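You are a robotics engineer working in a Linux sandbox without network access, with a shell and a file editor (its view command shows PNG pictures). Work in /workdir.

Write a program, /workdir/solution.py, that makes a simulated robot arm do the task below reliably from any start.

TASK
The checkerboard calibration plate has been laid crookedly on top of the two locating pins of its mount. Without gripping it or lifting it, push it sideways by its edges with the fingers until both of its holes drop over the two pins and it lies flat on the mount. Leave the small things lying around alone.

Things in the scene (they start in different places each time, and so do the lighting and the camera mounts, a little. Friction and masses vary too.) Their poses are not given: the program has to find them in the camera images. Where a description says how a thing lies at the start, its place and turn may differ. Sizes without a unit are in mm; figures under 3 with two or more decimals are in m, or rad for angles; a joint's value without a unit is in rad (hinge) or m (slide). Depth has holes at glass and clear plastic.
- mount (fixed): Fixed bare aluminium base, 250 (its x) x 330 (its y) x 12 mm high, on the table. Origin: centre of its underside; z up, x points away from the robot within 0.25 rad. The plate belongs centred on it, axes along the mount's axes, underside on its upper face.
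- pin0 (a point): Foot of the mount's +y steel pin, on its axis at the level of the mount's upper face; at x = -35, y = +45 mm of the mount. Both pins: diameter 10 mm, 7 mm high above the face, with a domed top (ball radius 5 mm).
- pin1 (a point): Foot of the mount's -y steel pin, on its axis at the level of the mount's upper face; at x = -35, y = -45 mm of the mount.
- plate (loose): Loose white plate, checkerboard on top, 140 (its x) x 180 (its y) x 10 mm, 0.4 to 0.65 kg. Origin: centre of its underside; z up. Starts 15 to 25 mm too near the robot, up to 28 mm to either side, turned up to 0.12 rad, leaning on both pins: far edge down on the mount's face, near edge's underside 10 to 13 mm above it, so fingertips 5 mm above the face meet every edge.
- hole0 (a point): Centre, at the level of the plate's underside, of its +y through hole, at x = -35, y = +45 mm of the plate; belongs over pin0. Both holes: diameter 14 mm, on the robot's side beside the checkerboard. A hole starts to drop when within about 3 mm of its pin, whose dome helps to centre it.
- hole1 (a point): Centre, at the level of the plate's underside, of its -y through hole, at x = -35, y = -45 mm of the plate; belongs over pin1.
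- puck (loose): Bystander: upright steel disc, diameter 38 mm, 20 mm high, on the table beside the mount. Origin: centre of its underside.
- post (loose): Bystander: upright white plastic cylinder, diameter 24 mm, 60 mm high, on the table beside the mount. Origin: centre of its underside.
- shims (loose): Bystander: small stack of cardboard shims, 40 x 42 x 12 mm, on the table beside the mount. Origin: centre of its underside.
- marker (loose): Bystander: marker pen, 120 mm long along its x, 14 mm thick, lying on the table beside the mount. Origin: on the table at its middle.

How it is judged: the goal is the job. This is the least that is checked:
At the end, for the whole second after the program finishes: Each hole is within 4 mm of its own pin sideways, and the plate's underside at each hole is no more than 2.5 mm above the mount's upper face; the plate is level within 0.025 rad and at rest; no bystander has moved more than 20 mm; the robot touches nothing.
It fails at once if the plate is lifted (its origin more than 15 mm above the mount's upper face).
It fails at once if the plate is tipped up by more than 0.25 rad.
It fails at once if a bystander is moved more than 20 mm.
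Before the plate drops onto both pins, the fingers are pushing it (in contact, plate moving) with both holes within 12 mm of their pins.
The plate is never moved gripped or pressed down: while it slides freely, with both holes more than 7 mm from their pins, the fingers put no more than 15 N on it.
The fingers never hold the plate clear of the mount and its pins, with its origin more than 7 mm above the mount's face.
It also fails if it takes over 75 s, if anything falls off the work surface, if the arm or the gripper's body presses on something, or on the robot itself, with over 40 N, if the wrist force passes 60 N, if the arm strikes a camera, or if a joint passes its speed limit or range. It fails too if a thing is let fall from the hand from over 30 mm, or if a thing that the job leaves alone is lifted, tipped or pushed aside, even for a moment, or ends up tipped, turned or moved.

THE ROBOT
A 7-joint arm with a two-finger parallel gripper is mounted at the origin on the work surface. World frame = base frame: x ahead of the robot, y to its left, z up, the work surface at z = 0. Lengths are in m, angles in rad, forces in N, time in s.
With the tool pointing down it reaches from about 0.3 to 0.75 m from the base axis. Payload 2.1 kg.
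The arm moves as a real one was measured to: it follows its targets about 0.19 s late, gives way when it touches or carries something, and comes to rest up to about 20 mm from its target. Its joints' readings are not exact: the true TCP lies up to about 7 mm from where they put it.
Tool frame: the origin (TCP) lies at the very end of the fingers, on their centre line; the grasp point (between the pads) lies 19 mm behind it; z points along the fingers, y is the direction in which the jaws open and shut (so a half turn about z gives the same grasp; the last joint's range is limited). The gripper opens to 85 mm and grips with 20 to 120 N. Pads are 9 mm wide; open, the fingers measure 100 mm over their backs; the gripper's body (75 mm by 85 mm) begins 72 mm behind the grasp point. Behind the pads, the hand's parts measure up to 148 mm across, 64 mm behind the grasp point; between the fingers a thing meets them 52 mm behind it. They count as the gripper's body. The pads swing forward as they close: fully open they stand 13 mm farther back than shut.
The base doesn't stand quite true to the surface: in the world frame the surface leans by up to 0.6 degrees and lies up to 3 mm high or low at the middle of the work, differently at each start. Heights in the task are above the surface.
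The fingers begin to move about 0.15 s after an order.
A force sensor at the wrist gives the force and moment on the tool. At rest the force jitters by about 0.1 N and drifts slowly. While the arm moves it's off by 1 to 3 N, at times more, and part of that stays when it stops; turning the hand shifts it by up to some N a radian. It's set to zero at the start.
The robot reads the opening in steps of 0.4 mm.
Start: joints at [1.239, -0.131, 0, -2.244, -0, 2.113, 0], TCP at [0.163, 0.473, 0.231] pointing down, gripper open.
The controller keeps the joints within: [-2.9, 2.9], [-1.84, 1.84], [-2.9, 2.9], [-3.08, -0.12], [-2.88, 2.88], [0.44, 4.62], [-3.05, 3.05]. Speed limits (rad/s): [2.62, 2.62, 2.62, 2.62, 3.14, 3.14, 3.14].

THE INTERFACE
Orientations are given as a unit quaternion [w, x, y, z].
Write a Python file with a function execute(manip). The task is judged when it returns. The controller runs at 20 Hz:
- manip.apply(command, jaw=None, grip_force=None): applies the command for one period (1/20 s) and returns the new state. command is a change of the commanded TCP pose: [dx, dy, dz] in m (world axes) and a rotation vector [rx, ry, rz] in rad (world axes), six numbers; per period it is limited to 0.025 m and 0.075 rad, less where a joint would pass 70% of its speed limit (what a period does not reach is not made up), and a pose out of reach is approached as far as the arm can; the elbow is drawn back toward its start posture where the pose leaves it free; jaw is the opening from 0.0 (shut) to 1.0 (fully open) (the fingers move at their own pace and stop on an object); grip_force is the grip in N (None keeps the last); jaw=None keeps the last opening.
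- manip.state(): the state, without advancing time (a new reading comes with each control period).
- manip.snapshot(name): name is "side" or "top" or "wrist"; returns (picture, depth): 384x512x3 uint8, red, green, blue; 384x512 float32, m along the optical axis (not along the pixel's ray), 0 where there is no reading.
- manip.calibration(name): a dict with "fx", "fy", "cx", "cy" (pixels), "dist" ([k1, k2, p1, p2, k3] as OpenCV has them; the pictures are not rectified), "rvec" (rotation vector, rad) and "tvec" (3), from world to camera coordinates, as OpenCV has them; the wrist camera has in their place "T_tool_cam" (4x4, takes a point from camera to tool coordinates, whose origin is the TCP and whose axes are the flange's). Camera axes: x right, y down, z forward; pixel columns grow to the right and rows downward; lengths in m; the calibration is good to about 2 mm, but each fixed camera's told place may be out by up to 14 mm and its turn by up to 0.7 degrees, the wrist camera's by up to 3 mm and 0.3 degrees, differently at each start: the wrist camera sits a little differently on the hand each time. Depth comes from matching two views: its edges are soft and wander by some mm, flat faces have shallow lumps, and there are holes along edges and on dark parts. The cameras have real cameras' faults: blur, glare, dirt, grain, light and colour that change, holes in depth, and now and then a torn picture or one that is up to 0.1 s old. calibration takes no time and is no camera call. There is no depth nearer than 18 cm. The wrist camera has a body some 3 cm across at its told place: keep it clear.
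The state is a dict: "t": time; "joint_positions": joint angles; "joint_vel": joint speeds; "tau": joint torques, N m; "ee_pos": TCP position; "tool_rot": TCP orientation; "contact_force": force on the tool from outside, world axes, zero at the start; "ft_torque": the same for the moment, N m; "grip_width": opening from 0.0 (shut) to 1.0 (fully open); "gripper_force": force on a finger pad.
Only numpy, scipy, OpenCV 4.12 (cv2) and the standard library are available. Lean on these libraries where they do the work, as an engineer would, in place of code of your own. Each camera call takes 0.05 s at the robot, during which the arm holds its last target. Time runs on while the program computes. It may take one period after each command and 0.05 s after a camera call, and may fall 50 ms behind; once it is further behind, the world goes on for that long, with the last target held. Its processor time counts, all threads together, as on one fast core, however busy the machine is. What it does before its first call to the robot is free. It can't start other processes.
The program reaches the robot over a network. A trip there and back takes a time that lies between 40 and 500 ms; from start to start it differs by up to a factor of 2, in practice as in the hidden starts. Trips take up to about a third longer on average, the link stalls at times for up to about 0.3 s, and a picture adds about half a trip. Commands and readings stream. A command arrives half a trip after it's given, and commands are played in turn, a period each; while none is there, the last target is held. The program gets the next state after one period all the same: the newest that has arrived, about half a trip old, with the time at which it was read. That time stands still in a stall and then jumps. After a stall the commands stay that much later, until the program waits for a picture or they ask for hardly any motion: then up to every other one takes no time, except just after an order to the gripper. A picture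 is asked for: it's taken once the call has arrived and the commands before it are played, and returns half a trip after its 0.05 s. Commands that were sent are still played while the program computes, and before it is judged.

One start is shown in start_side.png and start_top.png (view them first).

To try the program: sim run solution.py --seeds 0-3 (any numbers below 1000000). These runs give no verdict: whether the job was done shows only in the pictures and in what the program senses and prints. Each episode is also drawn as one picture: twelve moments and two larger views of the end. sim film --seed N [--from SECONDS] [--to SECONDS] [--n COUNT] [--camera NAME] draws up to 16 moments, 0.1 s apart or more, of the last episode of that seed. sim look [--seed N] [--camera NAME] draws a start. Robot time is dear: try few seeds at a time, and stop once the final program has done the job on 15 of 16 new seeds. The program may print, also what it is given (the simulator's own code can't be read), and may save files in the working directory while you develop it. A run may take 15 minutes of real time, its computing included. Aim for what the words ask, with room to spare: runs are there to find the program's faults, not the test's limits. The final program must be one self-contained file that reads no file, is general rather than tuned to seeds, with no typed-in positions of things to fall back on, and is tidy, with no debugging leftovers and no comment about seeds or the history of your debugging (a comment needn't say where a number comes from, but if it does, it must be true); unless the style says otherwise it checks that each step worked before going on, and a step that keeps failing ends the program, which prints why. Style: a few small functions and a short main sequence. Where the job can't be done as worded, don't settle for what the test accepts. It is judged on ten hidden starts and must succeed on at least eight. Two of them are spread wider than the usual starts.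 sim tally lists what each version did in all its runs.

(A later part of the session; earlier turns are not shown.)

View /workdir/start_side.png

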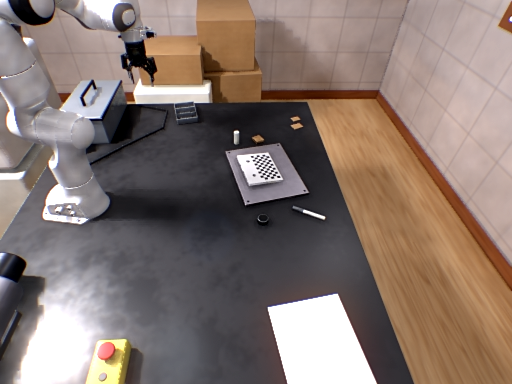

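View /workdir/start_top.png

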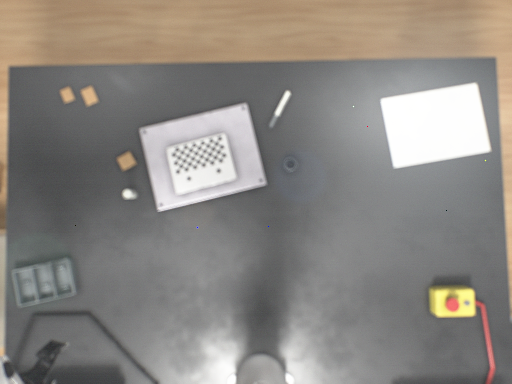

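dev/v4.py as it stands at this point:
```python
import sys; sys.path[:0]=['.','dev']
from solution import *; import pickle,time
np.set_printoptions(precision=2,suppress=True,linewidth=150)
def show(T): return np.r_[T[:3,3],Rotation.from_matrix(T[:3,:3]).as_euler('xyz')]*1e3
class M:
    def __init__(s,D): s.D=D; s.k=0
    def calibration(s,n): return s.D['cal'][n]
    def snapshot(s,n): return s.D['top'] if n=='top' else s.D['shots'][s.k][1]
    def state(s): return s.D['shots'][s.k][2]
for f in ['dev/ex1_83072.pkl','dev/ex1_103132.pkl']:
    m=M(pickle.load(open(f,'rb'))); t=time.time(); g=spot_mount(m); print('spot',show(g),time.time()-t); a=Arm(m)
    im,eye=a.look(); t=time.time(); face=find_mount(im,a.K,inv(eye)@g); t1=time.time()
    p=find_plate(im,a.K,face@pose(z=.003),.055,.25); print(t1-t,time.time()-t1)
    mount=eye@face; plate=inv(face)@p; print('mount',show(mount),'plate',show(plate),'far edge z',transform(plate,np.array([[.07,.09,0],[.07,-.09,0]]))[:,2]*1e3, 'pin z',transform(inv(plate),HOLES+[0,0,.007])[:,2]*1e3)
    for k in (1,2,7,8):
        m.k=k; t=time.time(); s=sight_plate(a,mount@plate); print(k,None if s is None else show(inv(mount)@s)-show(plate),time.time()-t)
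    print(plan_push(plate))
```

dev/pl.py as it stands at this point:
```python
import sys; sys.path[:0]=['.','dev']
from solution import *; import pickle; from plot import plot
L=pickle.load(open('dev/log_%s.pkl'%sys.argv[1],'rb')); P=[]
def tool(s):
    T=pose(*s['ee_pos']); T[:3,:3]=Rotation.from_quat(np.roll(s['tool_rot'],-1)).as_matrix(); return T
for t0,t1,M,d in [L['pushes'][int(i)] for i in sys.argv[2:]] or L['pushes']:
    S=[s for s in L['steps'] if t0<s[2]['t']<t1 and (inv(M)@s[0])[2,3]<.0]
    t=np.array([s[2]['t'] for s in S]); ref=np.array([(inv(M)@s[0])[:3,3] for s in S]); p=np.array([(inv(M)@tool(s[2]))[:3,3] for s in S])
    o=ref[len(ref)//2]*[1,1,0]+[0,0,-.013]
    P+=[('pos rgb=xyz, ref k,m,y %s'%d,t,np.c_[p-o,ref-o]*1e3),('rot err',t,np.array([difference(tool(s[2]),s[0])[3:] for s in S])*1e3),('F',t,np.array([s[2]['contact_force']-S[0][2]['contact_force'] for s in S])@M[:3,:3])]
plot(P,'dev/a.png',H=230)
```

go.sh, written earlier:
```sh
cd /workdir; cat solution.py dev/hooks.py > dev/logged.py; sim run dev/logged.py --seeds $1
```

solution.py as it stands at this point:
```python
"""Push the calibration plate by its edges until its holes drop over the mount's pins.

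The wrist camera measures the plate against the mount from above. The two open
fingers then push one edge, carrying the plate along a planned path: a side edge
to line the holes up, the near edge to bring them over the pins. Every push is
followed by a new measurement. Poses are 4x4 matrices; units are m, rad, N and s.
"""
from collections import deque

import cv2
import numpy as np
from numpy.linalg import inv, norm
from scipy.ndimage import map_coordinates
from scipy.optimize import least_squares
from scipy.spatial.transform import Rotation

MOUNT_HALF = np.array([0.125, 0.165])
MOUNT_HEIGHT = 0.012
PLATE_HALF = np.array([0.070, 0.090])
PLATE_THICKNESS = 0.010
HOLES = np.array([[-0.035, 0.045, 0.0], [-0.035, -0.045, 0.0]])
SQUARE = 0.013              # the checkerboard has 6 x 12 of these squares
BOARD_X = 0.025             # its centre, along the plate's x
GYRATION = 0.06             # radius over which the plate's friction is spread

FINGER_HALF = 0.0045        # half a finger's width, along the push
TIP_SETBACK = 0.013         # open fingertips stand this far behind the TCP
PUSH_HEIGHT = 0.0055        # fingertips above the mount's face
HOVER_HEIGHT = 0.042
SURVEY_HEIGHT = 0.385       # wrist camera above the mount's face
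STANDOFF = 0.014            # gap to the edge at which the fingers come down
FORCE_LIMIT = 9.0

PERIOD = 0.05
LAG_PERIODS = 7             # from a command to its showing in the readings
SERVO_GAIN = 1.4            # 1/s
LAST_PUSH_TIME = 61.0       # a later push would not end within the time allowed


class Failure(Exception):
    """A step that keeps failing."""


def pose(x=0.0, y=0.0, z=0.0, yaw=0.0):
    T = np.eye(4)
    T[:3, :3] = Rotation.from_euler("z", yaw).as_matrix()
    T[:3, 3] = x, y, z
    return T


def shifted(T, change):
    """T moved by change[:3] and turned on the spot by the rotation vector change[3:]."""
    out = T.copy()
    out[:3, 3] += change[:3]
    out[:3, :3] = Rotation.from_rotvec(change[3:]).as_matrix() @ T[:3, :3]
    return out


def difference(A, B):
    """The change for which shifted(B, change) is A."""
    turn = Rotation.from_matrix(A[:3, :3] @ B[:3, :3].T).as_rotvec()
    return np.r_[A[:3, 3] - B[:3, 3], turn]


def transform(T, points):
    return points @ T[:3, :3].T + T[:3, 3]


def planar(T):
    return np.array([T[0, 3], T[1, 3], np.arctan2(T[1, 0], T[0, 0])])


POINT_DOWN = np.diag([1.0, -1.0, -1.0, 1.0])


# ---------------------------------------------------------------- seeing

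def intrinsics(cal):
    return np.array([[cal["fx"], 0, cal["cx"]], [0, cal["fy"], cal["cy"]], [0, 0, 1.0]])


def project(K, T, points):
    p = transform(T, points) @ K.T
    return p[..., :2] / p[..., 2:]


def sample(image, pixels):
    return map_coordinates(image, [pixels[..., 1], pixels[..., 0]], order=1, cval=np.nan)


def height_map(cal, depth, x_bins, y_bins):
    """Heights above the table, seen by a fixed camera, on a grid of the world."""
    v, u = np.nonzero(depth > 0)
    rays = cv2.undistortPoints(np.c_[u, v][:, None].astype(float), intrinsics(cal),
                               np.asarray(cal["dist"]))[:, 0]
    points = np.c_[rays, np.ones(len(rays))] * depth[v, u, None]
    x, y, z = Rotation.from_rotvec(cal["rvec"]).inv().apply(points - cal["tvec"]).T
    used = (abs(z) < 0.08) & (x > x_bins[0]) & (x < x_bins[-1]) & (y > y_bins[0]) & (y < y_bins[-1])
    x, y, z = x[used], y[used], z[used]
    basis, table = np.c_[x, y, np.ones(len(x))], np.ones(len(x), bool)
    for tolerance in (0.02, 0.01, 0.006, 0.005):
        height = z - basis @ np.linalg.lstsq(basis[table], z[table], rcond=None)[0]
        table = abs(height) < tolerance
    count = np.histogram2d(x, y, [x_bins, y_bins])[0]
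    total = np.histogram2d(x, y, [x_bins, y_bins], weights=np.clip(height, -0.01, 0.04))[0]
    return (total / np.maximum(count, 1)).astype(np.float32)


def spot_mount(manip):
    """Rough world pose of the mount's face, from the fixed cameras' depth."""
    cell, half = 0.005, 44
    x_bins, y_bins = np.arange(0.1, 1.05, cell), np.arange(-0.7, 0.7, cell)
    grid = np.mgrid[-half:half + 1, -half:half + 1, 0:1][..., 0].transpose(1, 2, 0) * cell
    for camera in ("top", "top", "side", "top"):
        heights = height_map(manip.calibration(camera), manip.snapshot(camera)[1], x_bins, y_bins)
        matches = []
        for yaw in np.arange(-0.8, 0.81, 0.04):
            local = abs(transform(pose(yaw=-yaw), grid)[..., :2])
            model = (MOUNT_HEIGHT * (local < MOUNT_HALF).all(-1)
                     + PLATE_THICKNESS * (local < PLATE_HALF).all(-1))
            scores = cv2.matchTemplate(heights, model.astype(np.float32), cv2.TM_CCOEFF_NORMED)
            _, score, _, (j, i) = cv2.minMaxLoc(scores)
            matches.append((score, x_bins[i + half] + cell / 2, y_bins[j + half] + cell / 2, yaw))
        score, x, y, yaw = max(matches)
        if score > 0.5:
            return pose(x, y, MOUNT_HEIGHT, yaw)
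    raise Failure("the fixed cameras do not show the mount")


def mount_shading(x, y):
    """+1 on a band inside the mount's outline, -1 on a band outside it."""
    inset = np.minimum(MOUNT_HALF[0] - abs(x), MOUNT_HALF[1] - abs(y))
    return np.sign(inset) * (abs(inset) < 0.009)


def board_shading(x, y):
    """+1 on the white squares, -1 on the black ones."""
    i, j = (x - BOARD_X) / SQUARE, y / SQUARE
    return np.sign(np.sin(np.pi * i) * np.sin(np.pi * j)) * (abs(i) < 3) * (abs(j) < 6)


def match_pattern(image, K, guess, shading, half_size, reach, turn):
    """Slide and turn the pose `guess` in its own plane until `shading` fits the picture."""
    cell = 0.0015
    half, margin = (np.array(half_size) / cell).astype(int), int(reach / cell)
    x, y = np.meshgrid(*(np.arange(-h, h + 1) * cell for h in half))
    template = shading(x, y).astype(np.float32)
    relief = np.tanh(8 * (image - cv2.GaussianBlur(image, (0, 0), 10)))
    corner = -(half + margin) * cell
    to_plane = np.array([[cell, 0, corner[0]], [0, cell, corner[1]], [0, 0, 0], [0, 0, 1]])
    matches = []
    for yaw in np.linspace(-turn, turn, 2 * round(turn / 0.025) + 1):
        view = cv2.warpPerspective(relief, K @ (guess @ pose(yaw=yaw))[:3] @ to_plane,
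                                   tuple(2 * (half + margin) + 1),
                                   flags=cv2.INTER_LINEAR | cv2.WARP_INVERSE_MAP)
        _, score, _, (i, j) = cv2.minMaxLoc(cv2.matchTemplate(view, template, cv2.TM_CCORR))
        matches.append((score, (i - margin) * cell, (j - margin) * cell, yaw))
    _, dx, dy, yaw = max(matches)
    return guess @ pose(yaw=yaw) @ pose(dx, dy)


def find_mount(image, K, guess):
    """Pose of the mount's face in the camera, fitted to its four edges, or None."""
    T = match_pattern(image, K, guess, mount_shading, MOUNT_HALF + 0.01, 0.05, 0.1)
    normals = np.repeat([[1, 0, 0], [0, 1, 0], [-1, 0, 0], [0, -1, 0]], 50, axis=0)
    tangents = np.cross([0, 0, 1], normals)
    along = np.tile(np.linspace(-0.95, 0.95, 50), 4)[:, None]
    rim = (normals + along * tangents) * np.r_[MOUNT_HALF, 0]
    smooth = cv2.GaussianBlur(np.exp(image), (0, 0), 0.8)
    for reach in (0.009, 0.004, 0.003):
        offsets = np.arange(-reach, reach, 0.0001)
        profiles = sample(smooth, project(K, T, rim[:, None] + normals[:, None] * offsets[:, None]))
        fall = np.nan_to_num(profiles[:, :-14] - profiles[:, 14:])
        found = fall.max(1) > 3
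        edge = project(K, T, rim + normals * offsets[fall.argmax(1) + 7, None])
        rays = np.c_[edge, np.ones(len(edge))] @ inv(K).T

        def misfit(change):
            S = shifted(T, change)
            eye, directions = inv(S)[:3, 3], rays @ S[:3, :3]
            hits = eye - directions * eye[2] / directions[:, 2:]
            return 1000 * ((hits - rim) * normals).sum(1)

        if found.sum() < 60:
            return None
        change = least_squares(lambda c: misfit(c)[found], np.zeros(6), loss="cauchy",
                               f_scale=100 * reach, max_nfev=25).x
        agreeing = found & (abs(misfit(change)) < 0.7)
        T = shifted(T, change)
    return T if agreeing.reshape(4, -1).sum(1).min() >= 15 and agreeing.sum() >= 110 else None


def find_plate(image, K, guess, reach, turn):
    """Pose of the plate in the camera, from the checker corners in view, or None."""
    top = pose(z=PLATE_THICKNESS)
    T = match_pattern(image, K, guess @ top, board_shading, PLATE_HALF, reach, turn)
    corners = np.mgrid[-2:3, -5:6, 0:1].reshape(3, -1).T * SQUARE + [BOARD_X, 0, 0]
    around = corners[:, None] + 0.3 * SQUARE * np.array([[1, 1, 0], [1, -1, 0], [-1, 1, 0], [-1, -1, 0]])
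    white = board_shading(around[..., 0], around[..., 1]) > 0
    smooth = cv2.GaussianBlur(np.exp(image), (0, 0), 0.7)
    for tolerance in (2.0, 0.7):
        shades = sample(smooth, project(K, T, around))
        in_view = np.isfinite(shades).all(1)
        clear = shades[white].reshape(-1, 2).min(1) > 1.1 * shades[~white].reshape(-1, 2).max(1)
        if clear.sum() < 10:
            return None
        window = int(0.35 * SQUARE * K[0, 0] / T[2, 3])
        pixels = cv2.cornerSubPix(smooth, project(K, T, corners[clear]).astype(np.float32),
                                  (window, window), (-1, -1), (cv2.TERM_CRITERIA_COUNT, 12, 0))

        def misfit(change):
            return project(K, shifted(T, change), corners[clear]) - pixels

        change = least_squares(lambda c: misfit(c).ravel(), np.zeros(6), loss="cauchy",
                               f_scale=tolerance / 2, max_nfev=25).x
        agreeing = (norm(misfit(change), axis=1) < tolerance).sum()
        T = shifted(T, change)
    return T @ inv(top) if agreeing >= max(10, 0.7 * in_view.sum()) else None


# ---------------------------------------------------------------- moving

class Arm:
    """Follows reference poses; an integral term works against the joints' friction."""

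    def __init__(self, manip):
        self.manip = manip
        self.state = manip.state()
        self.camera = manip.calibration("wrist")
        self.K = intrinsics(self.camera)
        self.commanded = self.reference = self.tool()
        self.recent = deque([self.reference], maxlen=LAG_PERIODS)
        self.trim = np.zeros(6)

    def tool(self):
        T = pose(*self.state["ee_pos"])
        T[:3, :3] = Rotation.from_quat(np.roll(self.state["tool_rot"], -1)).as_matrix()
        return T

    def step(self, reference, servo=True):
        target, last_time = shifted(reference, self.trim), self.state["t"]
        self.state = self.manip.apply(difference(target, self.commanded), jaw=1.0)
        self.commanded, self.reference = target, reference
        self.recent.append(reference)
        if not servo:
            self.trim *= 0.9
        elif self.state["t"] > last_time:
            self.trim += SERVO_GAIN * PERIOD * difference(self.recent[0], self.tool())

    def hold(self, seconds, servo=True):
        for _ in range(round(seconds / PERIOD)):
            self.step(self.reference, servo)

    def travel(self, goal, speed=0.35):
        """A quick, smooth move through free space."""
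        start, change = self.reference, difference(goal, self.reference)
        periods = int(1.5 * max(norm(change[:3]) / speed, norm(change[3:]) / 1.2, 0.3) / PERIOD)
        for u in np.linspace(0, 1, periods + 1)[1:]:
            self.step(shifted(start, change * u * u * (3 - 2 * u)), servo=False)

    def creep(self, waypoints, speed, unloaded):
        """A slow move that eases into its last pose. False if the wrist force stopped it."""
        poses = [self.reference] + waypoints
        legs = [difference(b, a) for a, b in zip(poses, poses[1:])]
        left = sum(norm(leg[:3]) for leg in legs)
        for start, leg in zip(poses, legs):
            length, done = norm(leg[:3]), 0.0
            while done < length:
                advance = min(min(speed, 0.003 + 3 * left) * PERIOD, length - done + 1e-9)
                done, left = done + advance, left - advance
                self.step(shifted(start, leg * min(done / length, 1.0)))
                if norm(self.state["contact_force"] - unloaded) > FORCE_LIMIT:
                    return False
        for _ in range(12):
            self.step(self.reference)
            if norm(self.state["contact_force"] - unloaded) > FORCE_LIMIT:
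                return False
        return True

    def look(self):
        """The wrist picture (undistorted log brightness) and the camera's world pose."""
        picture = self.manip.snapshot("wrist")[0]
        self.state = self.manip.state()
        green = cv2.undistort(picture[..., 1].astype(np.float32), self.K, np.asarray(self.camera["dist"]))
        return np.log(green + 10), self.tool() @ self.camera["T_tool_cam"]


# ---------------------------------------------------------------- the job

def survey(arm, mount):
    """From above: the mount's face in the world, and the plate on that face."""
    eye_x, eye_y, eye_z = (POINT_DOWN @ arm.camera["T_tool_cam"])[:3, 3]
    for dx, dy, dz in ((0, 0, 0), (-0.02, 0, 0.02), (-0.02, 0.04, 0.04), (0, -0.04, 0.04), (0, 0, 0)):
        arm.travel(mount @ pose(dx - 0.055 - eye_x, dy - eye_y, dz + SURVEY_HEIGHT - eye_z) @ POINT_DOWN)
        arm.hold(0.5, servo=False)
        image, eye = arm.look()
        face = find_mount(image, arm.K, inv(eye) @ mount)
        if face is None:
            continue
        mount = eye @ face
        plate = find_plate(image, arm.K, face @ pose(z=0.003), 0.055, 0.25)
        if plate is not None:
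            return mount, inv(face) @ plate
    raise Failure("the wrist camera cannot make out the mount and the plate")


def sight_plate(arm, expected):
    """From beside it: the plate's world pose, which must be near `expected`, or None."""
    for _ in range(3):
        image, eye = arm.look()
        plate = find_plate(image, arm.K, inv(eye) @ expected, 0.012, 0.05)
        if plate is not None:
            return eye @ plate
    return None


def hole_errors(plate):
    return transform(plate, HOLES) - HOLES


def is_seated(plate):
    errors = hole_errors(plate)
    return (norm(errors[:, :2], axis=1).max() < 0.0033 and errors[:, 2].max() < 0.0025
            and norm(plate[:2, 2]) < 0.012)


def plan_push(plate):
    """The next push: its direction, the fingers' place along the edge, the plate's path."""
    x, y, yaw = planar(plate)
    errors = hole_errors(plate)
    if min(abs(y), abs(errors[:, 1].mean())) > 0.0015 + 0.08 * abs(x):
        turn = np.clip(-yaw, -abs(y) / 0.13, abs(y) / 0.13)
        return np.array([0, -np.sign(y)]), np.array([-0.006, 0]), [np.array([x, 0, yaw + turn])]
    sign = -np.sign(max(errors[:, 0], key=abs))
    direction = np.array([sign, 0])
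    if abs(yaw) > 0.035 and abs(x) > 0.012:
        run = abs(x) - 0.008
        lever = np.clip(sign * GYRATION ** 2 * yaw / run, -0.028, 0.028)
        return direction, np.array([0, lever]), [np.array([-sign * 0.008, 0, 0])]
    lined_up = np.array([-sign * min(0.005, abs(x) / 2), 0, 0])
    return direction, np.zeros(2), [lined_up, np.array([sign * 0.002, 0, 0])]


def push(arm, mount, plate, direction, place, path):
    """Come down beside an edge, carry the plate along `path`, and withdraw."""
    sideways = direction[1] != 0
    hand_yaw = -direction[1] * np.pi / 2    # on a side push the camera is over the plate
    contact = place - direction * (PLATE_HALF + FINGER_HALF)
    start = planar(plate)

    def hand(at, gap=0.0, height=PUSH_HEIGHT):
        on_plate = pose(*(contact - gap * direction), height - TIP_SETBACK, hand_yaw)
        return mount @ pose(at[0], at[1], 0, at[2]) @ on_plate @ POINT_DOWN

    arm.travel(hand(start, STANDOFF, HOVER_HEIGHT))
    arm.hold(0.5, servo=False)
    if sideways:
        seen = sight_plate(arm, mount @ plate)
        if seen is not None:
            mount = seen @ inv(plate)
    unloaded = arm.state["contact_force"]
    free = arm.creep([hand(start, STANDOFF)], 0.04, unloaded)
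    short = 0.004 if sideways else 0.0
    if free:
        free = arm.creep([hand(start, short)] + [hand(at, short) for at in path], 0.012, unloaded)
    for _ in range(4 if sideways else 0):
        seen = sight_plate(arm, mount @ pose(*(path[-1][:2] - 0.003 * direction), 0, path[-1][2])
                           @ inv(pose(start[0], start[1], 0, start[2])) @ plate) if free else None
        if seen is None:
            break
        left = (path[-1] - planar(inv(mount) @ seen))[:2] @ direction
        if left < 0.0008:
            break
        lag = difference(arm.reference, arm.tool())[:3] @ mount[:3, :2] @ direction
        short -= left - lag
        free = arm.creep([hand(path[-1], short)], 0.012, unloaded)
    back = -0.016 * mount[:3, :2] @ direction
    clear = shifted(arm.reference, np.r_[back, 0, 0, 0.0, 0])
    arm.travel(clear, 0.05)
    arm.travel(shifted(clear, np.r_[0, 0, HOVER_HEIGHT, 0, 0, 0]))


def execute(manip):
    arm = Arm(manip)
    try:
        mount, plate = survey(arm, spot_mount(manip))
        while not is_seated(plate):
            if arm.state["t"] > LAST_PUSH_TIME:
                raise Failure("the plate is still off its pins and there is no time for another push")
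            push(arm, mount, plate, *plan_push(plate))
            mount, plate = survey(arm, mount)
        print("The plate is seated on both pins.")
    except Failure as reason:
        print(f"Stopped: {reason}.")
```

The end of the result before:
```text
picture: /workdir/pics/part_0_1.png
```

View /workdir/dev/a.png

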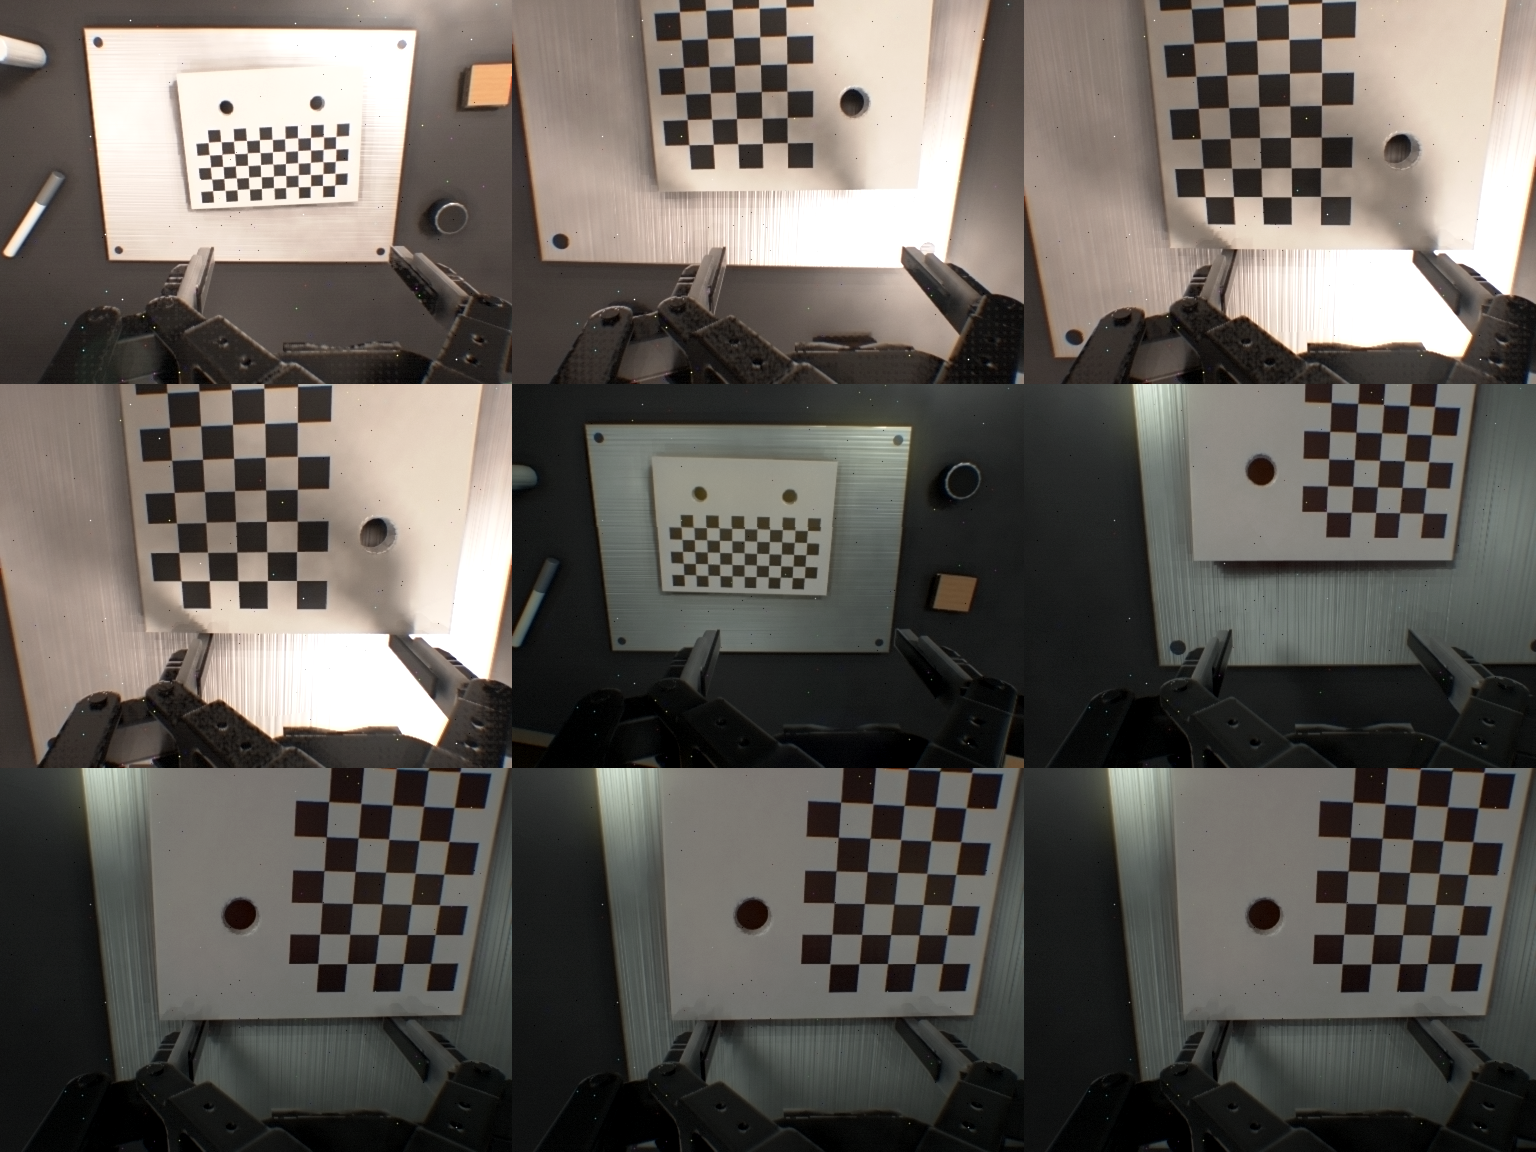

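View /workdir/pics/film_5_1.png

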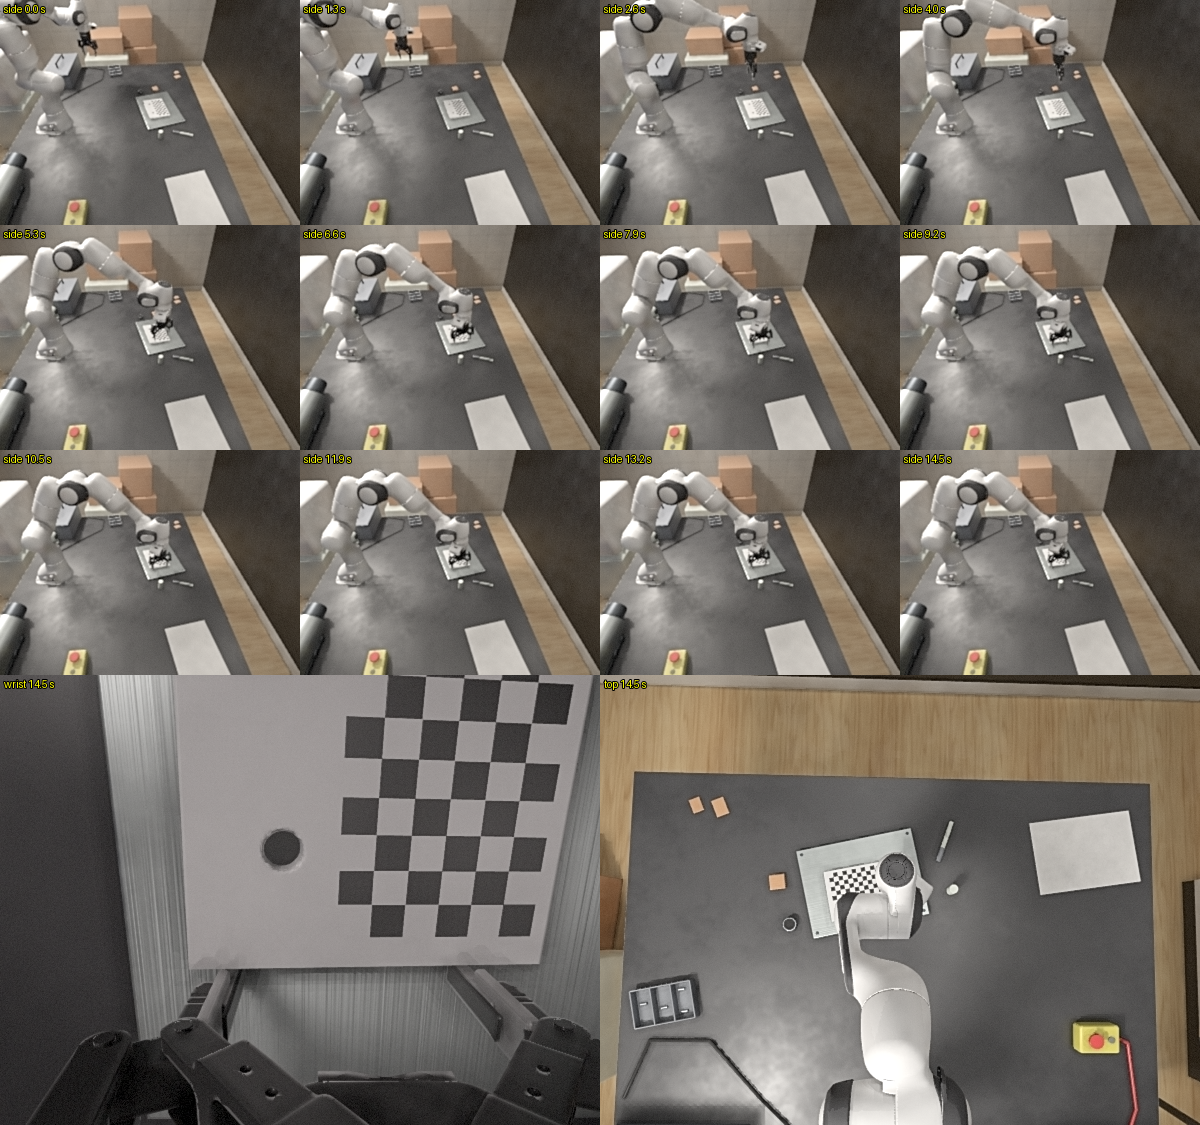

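```bash
cd /workdir; python - <<'E'
s=open('solution.py').read()
s=s.replace("return np.sign(np.sin(np.pi * i)","return -np.sign(np.sin(np.pi * i)").replace("0.7 * in_view.sum()","0.85 * in_view.sum()").replace("np.r_[back, 0, 0, 0.0, 0]","np.r_[back, 0, 0, 0]")
open('solution.py','w').write(s)
E
python dev/v4.py; bash dev/go.sh 0-1
```

```text
spot [ 567.5   82.5   12.     0.     0.  -240. ] 0.17815923690795898
0.06840634346008301 0.05967283248901367
mount [ 572.13   73.03   19.3    -2.77  -10.37 -226.01] plate [-17.14  23.13   5.85  -0.4   72.49  53.78] far edge z [0.75 0.82] pin z [-0.05 -0.44]
1 [-0.85  0.18 -0.33  3.92  3.06  1.96] 0.026864290237426758
2 [-1.49  1.39 -0.51  2.52  2.89  3.29] 0.02422952651977539
7 [-0.33  4.29  0.95  1.45 -3.27  4.9 ] 0.025092601776123047
8 [-1.46  5.06  0.3   4.4  -7.53  4.72] 0.02628302574157715
(array([ 0., -1.]), array([-0.01,  0.  ]), [array([-0.02,  0.  ,  0.  ])])
spot [627.5 102.5  12.    0.    0.  240. ] 0.17453455924987793
0.06791830062866211 0.06005048751831055
mount [648.61  85.02  15.3   -6.22  -4.19 239.67] plate [-22.3   -4.13   6.77  -3.63  83.03 -21.93] far edge z [0.63 1.29] pin z [-0.73 -0.89]
1 [-0.55 -0.56 -0.18 -3.6  -0.57  0.91] 0.0263211727142334
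2 [-0.77  0.74 -0.23 -2.29  1.47  2.19] 0.0269012451171875
7 [  3.94   5.94   1.74 -16.27   0.97   2.38] 0.02673792839050293
8 [  3.52   7.2   -0.75   5.93 -14.3    5.31] 0.023897886276245117
(array([0., 1.]), array([-0.01,  0.  ]), [array([-0.02,  0.  ,  0.  ])])
seed 0: ran (28.14 s, 0.35 s of it while the program computed)
  peaks (forces smoothed over 0.04 s; joint_speed as a share of its limit): {'wrist_N': 4.34, 'joint_speed': 0.35}
  printed:
    3.4 survey plate [-17.2  23.3   5.8  -3.7  73.8  53. ] holes [-19.5  21.4   8.3 -14.7  21.5   8.6]
      push [ 0. -1.] [-6.  0.] [array([-17.2,   0. ,   0. ])]
      6.2 sight-exp [-1.4  5.2  0.1  9.  -2.9  5.3] edge in tool [-12.9   2.9  20.6] F [-0.3  0.4 -0.1]
      12.1 sight-exp [ 0.2 -0.1 -0.3 -4.7 -2.9 23. ] edge in tool [ -5.2  -2.1 -12.3] F [ 0.6  1.3 -0.4]
      13.4 sight-exp [-0.2 -2.9 -0.4 -4.4 -3.3 19.7] edge in tool [ -5.2  -2.1 -12.4] F [0.5 1.3 0.2]
    17.0 survey plate [-16.3   0.1   5.9  -3.2  78.5  20.5] holes [-17.1  -0.7   8.4 -15.2  -0.6   8.7]
      push [1. 0.] [0. 0.] [array([-5.,  0.,  0.]), array([2., 0., 0.])]
    26.7 survey plate [ 1.2  0.8  0.6 -4.4 -7.3 -1.6] holes [1.2 0.9 0.2 1.1 0.9 0.6]
    The plate is seated on both pins.
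    log 15921
seed 1: ran (14.82 s, 0.31 s of it while the program computed)
  peaks (forces smoothed over 0.04 s; joint_speed as a share of its limit): {'wrist_N': 4.4, 'joint_speed': 0.37}
  printed:
    3.4 survey plate [-22.2  -4.1   7.4   2.8  88.9 -23.5] holes [-21.   -3.3  10.6 -23.2  -3.3  10.3]
      push [1. 0.] [0. 0.] [array([-5.,  0.,  0.]), array([2., 0., 0.])]
    13.4 survey plate [ 1.5 -0.9  1.  -5.1  1.9 -1.6] holes [ 1.6 -0.8  0.8  1.5 -0.8  1.3]
    The plate is seated on both pins.
    log 77748
seed 0 drawn, picture: /workdir/pics/film_7_0.png
seed 1 drawn, picture: /workdir/pics/film_7_1.png
2 run
```

```bash
cd /workdir; python dev/pl.py 77748; cp dev/a.png dev/b.png; python dev/pl.py 15921
```

View /workdir/dev/a.png

View /workdir/dev/b.png

View /workdir/pics/film_7_0.png

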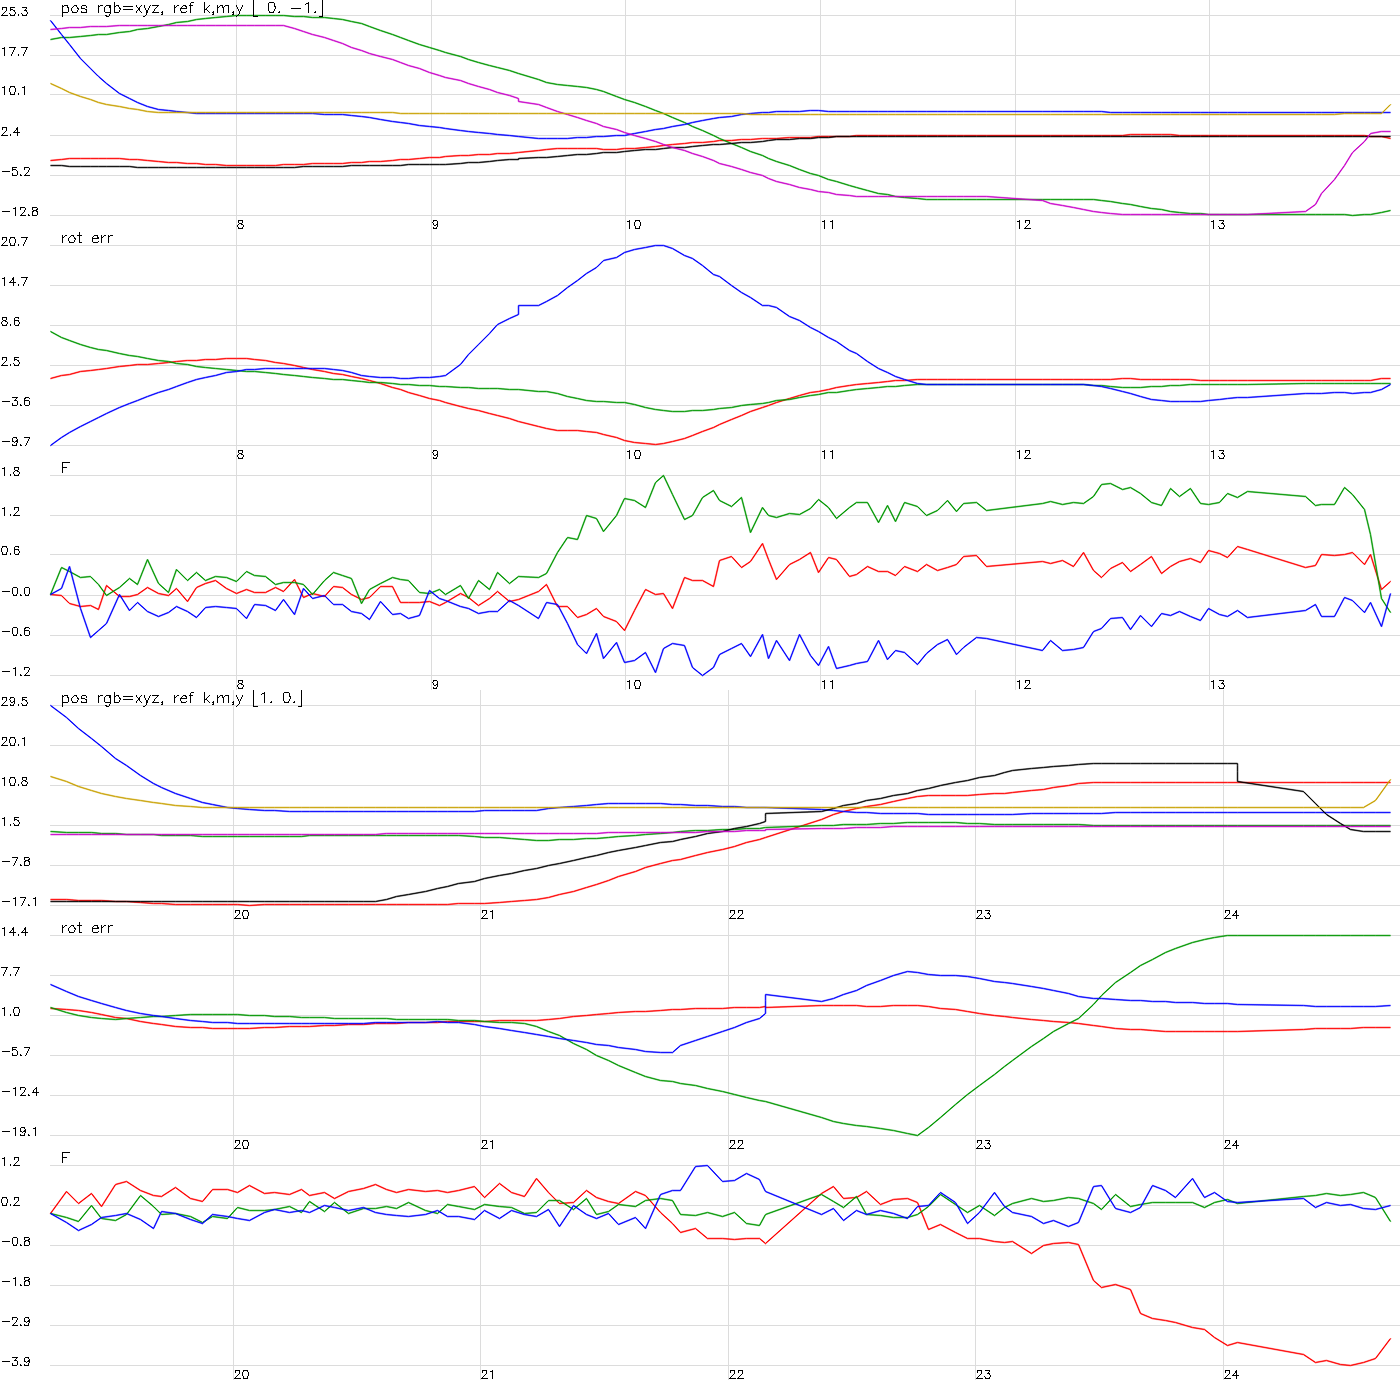

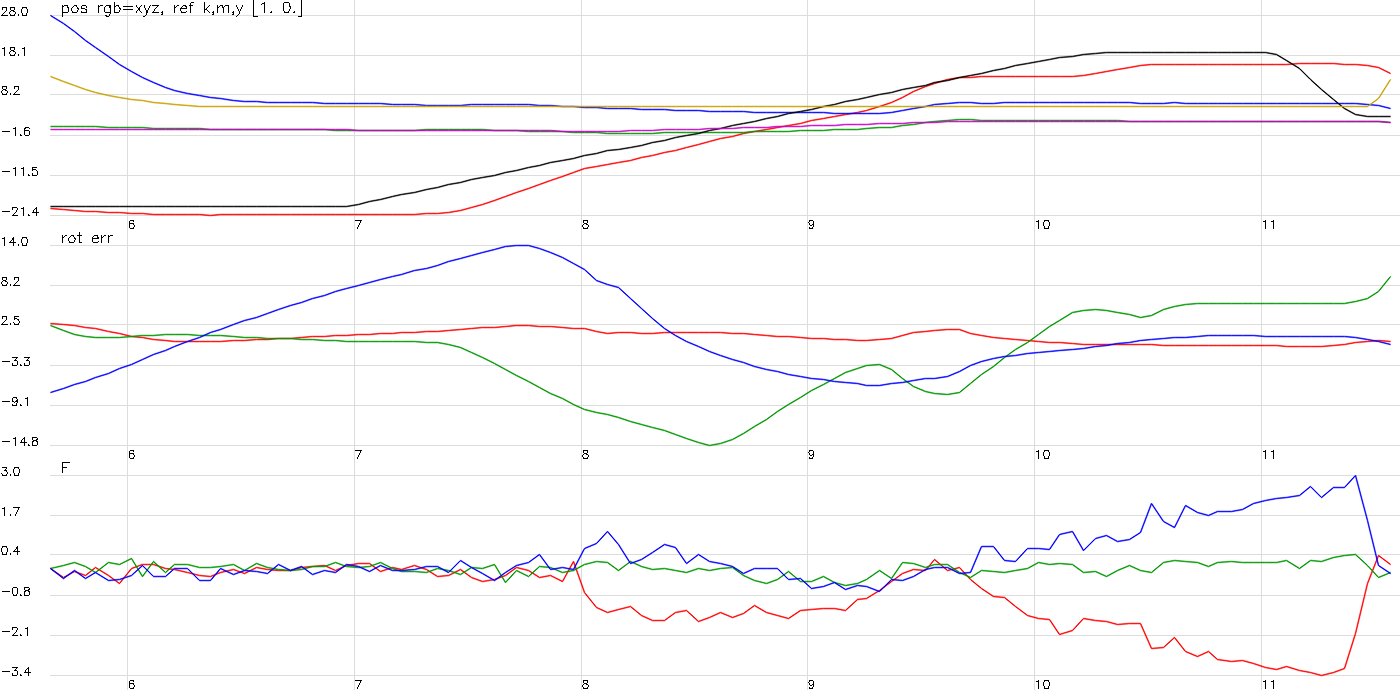

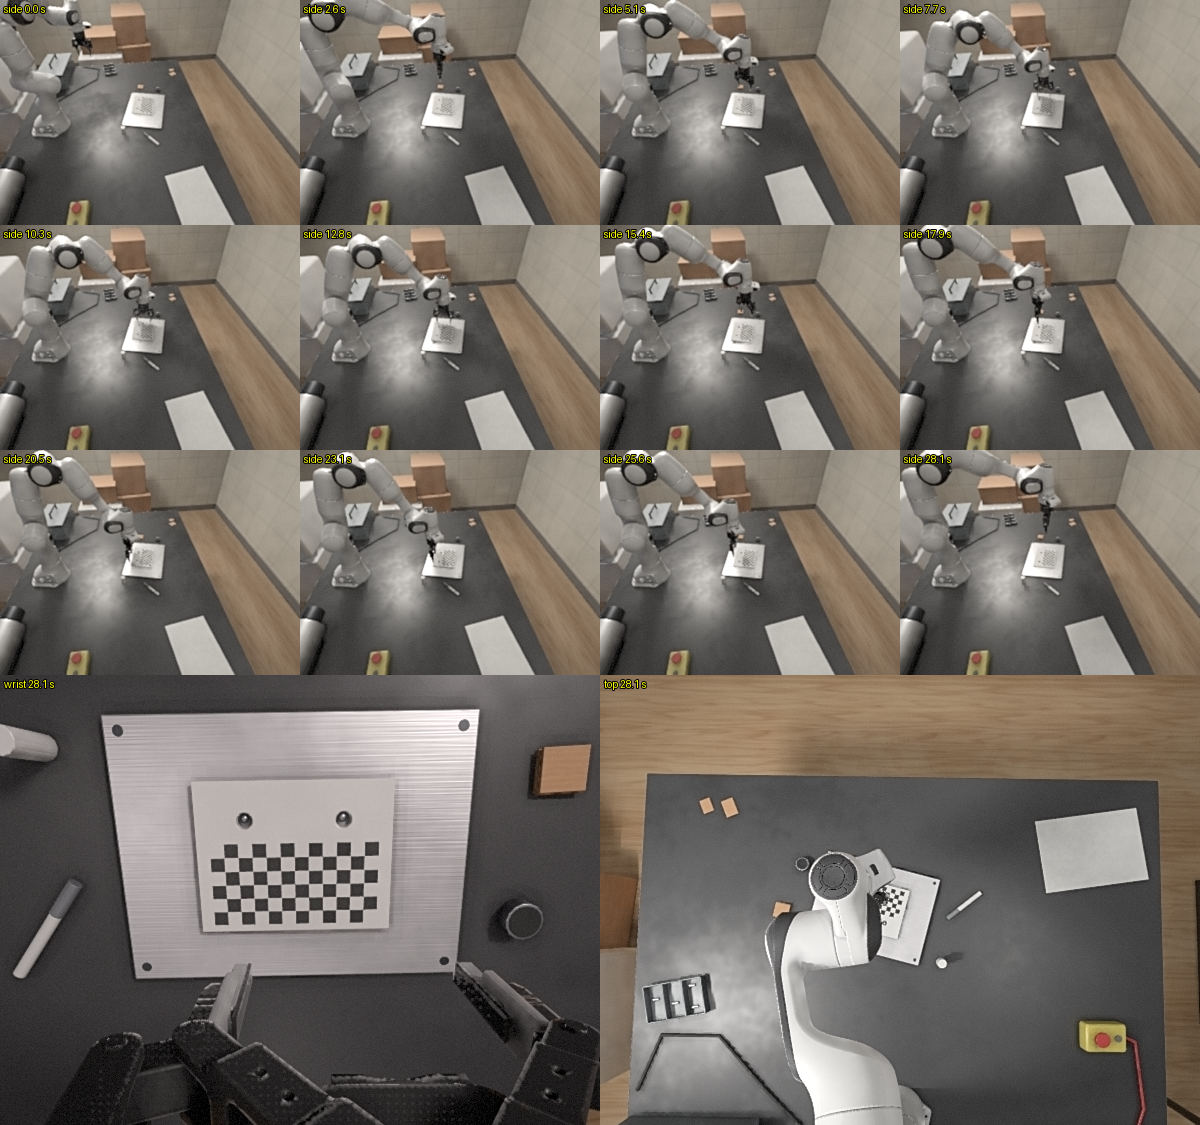

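```bash
cd /workdir; python - <<'E'
s=open('solution.py').read()
a=s.index('def is_seated'); 
s=s[:a]+'''def is_seated(plate):
    errors = hole_errors(plate)
    return (norm(errors[:, :2], axis=1).max() < 0.0033 and errors[:, 2].max() < 0.0025
            and norm(plate[:2, 2]) < 0.02)


def plan_push(plate):
    """The next push: its direction, the fingers' place along the edge, the plate's path.

    The path is a list of (x, y, yaw) on the mount. It turns the plate no faster than
    two fingers can while both keep pushing.
    """
    x, y, yaw = planar(plate)
    errors = hole_errors(plate)
    if min(abs(y), abs(errors[:, 1].mean())) > 0.0015 + 0.08 * abs(x):
        turn = np.clip(-yaw, -abs(y) / 0.13, abs(y) / 0.13)
        return np.array([0, -np.sign(y)]), np.array([-0.006, 0]), [np.array([x, 0, yaw + turn])]
    sign = -np.sign(max(errors[:, 0], key=abs))
    direction = np.array([sign, 0])
    if abs(yaw) > 0.04 and abs(x) > 0.012:
        # Square it up short of the pins, with the fingers astride the line of force.
        lever = np.clip(sign * GYRATION ** 2 * yaw / (abs(x) - 0.008), -0.026, 0.026)
        return direction, np.array([0, lever]), [np.array([-sign * 0.008, 0, 0])]
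    # Line up before the domes are reached, then go on until the pins stop the plate.
    lined_up = np.array([-sign * min(0.006, abs(x) / 2), 0, 0])
    return direction, np.zeros(2), [lined_up, np.array([sign * 0.003, 0, 0])]


def hand_pose(direction, place, at, gap=0.0, height=PUSH_HEIGHT):
    """The tool's pose on the mount, with the fingers `gap` from an edge of a plate at `at`."""
    contact = place - direction * (PLATE_HALF + FINGER_HALF + gap)
    yaw = -direction[1] * np.pi / 2     # puts the camera over the plate for a side push
    return pose(at[0], at[1], 0, at[2]) @ pose(*contact, height - TIP_SETBACK, yaw) @ POINT_DOWN


def push_sideways(arm, mount, plate, hand, direction, goal):
    """Stop short of the goal, then finish by what the camera shows is left."""
    start, slide = planar(plate), np.r_[direction, 0]
    aim = goal - 0.004 * slide
    waypoints = [hand(start - 0.004 * slide), hand(aim)]
    expected = pose(goal[0], goal[1], 0, goal[2]) @ inv(pose(start[0], start[1], 0, start[2])) @ plate
    for _ in range(4):
        if not arm.creep([mount @ T for T in waypoints], PUSH_SPEED):
            return
        seen = sight_plate(arm, mount @ expected)
        if seen is None:
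            return
        error = goal - planar(inv(mount) @ seen)
        if error @ slide < 0.0008:
            return
        lag = (planar(waypoints[-1]) - planar(inv(mount) @ arm.tool()))[:2] @ direction
        most = error @ slide / 0.13
        aim = aim + (error @ slide - lag) * slide + [0, 0, np.clip(error[2], -most, most)]
        waypoints = [hand(aim)]


def push(arm, mount, plate, direction, place, path):
    """Come down beside an edge, carry the plate along `path`, and withdraw."""
    hand, start, sideways = partial(hand_pose, direction, place), planar(plate), direction[1] != 0
    arm.travel(mount @ hand(start, STANDOFF, HOVER_HEIGHT))
    arm.hold(0.5)
    seen = sight_plate(arm, mount @ plate) if sideways else None
    if seen is not None:
        mount = seen @ inv(plate)       # takes out the arm's error in this posture
    arm.zero_force()
    if not arm.creep([mount @ hand(start, STANDOFF)], 0.04):
        print("The fingers met something on the way down.")
    elif sideways:
        push_sideways(arm, mount, plate, hand, direction, path[-1])
    else:
        arm.creep([mount @ hand(at) for at in [start] + path], PUSH_SPEED)
    arm.withdraw(-mount[:3, :2] @ direction)


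def execute(manip):
    arm = Arm(manip)
    try:
        mount, plate = survey(arm, spot_mount(manip))
        while not is_seated(plate):
            if arm.state["t"] > LAST_PUSH_TIME:
                miss = 1000 * norm(hole_errors(plate), axis=1).max()
                raise Failure(f"after repeated pushes a hole is still {miss:.0f} mm from its seat")
            push(arm, mount, plate, *plan_push(plate))
            mount, plate = survey(arm, mount)
        print("The plate is seated on both pins.")
    except Failure as reason:
        print(f"Stopped: {reason}.")
'''
a=s.index('    def hold(self'); b=s.index('    def look(self)')
s=s[:a]+'''    def hold(self, seconds):
        for _ in range(round(seconds / PERIOD)):
            self.step(self.reference, servo=False)

    def zero_force(self):
        self.unloaded = self.state["contact_force"]

    def travel(self, goal):
        """A quick, smooth move through free space."""
        start, change = self.reference, difference(goal, self.reference)
        periods = int(1.5 * max(norm(change[:3]) / 0.35, norm(change[3:]) / 1.2, 0.3) / PERIOD)
        for u in np.linspace(0, 1, periods + 1)[1:]:
            self.step(shifted(start, change * u * u * (3 - 2 * u)), servo=False)

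    def creep(self, waypoints, speed):
        """A slow move that eases into its last pose. False if the wrist force stopped it."""
        poses = [self.reference] + waypoints
        legs = [difference(b, a) for a, b in zip(poses, poses[1:])]
        left, references = sum(norm(leg[:3]) for leg in legs), []
        for start, leg in zip(poses, legs):
            length, done = norm(leg[:3]), 0.0
            while done < length:
                advance = min(speed, 0.003 + 3 * max(left - done, 0)) * PERIOD
                done += advance
                references.append(shifted(start, leg * min(done / length, 1.0)))
            left -= length
        for reference in references + [poses[-1]] * SETTLE_PERIODS:
            self.step(reference)
            if norm(self.state["contact_force"] - self.unloaded) > FORCE_LIMIT:
                return False
        return True

    def withdraw(self, away):
        """Back off until the readings show the fingers clear of the edge, then rise."""
        start = self.tool()
        for _ in range(35):
            if difference(self.tool(), start)[:3] @ away > 0.002:
                break
            self.step(shifted(self.reference, np.r_[0.001 * away, 0, 0, 0]), servo=False)
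        self.travel(shifted(self.reference, np.r_[0, 0, HOVER_HEIGHT, 0, 0, 0]))

'''+s[b:]
s=s.replace("arm.hold(0.5, servo=False)","arm.hold(0.5)")
s=s.replace("        self.trim = np.zeros(6)\n","        self.trim = np.zeros(6)\n        self.unloaded = np.zeros(3)\n")
s=s.replace("from collections import deque\n","from collections import deque\nfrom functools import partial\n")
s=s.replace("FINGER_HALF = 0.0045        # half a finger's width, along the push","FINGER_HALF = 0.0065        # from the tool's axis to where a finger's side meets an edge")
s=s.replace("PUSH_HEIGHT = 0.0055 ","PUSH_HEIGHT = 0.006  ")
s=s.replace("FORCE_LIMIT = 9.0\n","PUSH_SPEED = 0.011\nFORCE_LIMIT = 7.0\n")
s=s.replace("SERVO_GAIN =","SETTLE_PERIODS = 12\nSERVO_GAIN =")
open('solution.py','w').write(s)
E
bash dev/go.sh 2-6
```

```text
seed 2: ran (29.47 s, 0.33 s of it while the program computed)
  peaks (forces smoothed over 0.04 s; joint_speed as a share of its limit): {'wrist_N': 3.29, 'joint_speed': 0.43}
  printed:
    4.2 survey plate [ -19.8   12.7    6.4   -5.6   72.5 -106.8] holes [-14.7  16.1   8.7 -24.3  16.6   9.2]
      push [ 0. -1.] [-6.  0.] [array([-19.8,   0. ,  -9.4])]
      6.8 sight-exp [-1.8  4.5  0.2 -2.8 -6.2  3.8] edge in tool [-17.3   0.4  20.9] F [-0.  -0.3  0. ]
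      12.2 sight-exp [ 0.7  4.1 -0.5  9.2  4.5 22.6] edge in tool [ -4.9   0.2 -12.5] F [0.4 0.  0.1]
      13.8 sight-exp [ 0.9 -0.2 -0.3 11.6  8.4  7.7] edge in tool [ -4.8   0.3 -12.8] F [ 0.6  0.9 -0.4]
    17.6 survey plate [-18.   -1.3   6.1   4.1  72.8  -2.4] holes [-17.8  -1.2   8.8 -18.   -1.2   8.5]
      push [1. 0.] [0. 0.] [array([-6.,  0.,  0.]), array([3., 0., 0.])]
    28.0 survey plate [ 1.1 -1.   0.6  1.8 -6.9 -4.7] holes [ 1.3 -0.9  0.4  0.9 -0.9  0.2]
    The plate is seated on both pins.
    log 87684
seed 3: ran (15.18 s, 0.24 s of it while the program computed)
  peaks (forces smoothed over 0.04 s; joint_speed as a share of its limit): {'wrist_N': 1.9, 'joint_speed': 0.34}
  printed:
    3.8 survey plate [-24.7  -4.    6.7  -3.6  73.8 -81.8] holes [-20.8  -1.3   9.1 -28.1  -1.    9.5]
      push [1. 0.] [  0.  -17.6] [array([-8.,  0.,  0.])]
    13.8 survey plate [-1.4 -1.   1.2  0.1  0.3  4.7] holes [-1.6 -1.2  1.2 -1.2 -1.2  1.2]
    The plate is seated on both pins.
    log 93410
seed 4: ran (25.67 s, 0.4 s of it while the program computed)
  peaks (forces smoothed over 0.04 s; joint_speed as a share of its limit): {'wrist_N': 5.83, 'joint_speed': 0.37}
  printed:
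    3.7 survey plate [-19.   -6.9   6.3  -6.   74.3 -78.4] holes [-15.3  -4.3   8.7 -22.3  -4.    9.2]
      push [0. 1.] [-6.  0.] [array([-19. ,   0. , -25.7])]
      6.6 sight-exp [-3.3  3.1 -3.7 -0.1 -7.4  2.7] edge in tool [-24.    1.8  23. ] F [1.1 1.  0.1]
      11.4 sight-exp [  1.7   0.9   1.9   3.8  15.2 -27.6] edge in tool [ -8.9  -0.4 -15.8] F [ 0.6  0.6 -0. ]
    14.8 survey plate [-17.4   0.8   6.2  -2.2  75.  -53.9] holes [-14.8   2.7   8.7 -19.7   2.8   8.9]
      push [1. 0.] [  0.  -20.6] [array([-8.,  0.,  0.])]
    24.2 survey plate [-0.8  0.1  0.8 -4.6 -1.8  8.8] holes [-1.2 -0.2  0.6 -0.4 -0.2  1. ]
    The plate is seated on both pins.
    log 36150
seed 5: ran (31.72 s, 0.4 s of it while the program computed)
  peaks (forces smoothed over 0.04 s; joint_speed as a share of its limit): {'wrist_N': 2.68, 'joint_speed': 0.37}
  printed:
    3.0 survey plate [ -25.2   -6.6    7.7   -7.1   80.3 -109.6] holes [-20.   -3.   10.1 -29.8  -2.5  10.8]
      push [1. 0.] [  0.  -22.9] [array([-8.,  0.,  0.])]
    12.9 survey plate [-2.3 -1.2  2.1  1.4 30.4 -3.6] holes [-2.2 -1.1  3.2 -2.5 -1.1  3.1]
      push [1. 0.] [0. 0.] [array([-1.2,  0. ,  0. ]), array([3., 0., 0.])]
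    21.7 survey plate [  0.4  -0.6   2.4  -2.3  23.8 -13. ] holes [ 1.  -0.1  3.1 -0.1 -0.1  3.3]
      push [-1.  0.] [0. 0.] [array([0.2, 0. , 0. ]), array([-3.,  0.,  0.])]
    30.3 survey plate [ -2.4  -1.2   1.5   5.5   4.2 -10.7] holes [-1.9 -0.8  1.9 -2.9 -0.8  1.4]
    The plate is seated on both pins.
    log 15166
seed 6: ran (28.04 s, 0.38 s of it while the program computed)
  peaks (forces smoothed over 0.04 s; joint_speed as a share of its limit): {'wrist_N': 2.33, 'joint_speed': 0.38}
  printed:
    3.4 survey plate [-15.2   7.4   6.   -3.9  72.  -41.4] holes [-13.3   8.8   8.3 -17.    8.9   8.7]
      push [ 0. -1.] [-6.  0.] [array([-15.2,   0. ,   0. ])]
      6.0 sight-exp [-0.5  3.8 -0.6 12.   3.3  6.4] edge in tool [-14.2   2.9  21.1] F [-0.1  0.1  0.2]
      10.7 sight-exp [ 0.6  4.3 -0.   4.7  0.6  9.6] edge in tool [ -7.   -0.3 -14.5] F [-0.2  0.6 -0.3]
      12.0 sight-exp [ 1.5  1.7 -0.4  5.  -0.5 12.6] edge in tool [ -6.4  -0.1 -13.6] F [-0.4  1.2 -0.4]
      13.1 sight-exp [ 1.8  0.2 -0.4  3.4 -2.3  9. ] edge in tool [ -6.4  -0.1 -13.2] F [-0.2  1.1 -0.5]
    16.9 survey plate [-12.7   0.2   5.4  -2.4  58.7   8.2] holes [-13.   -0.1   7.4 -12.3  -0.1   7.6]
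      push [1. 0.] [0. 0.] [array([-6.,  0.,  0.]), array([3., 0., 0.])]
    26.6 survey plate [  1.5  -0.6   0.1   1.   -5.1 -10.1] holes [ 2.  -0.3 -0.   1.1 -0.3 -0.1]
    The plate is seated on both pins.
    log 44342
seed 2 drawn, picture: /workdir/pics/film_12_2.png
seed 3 drawn, picture: /workdir/pics/film_12_3.png
seed 4 drawn, picture: /workdir/pics/film_12_4.png
seed 5 drawn, picture: /workdir/pics/film_12_5.png
seed 6 drawn, picture: /workdir/pics/film_12_6.png
5 run
```

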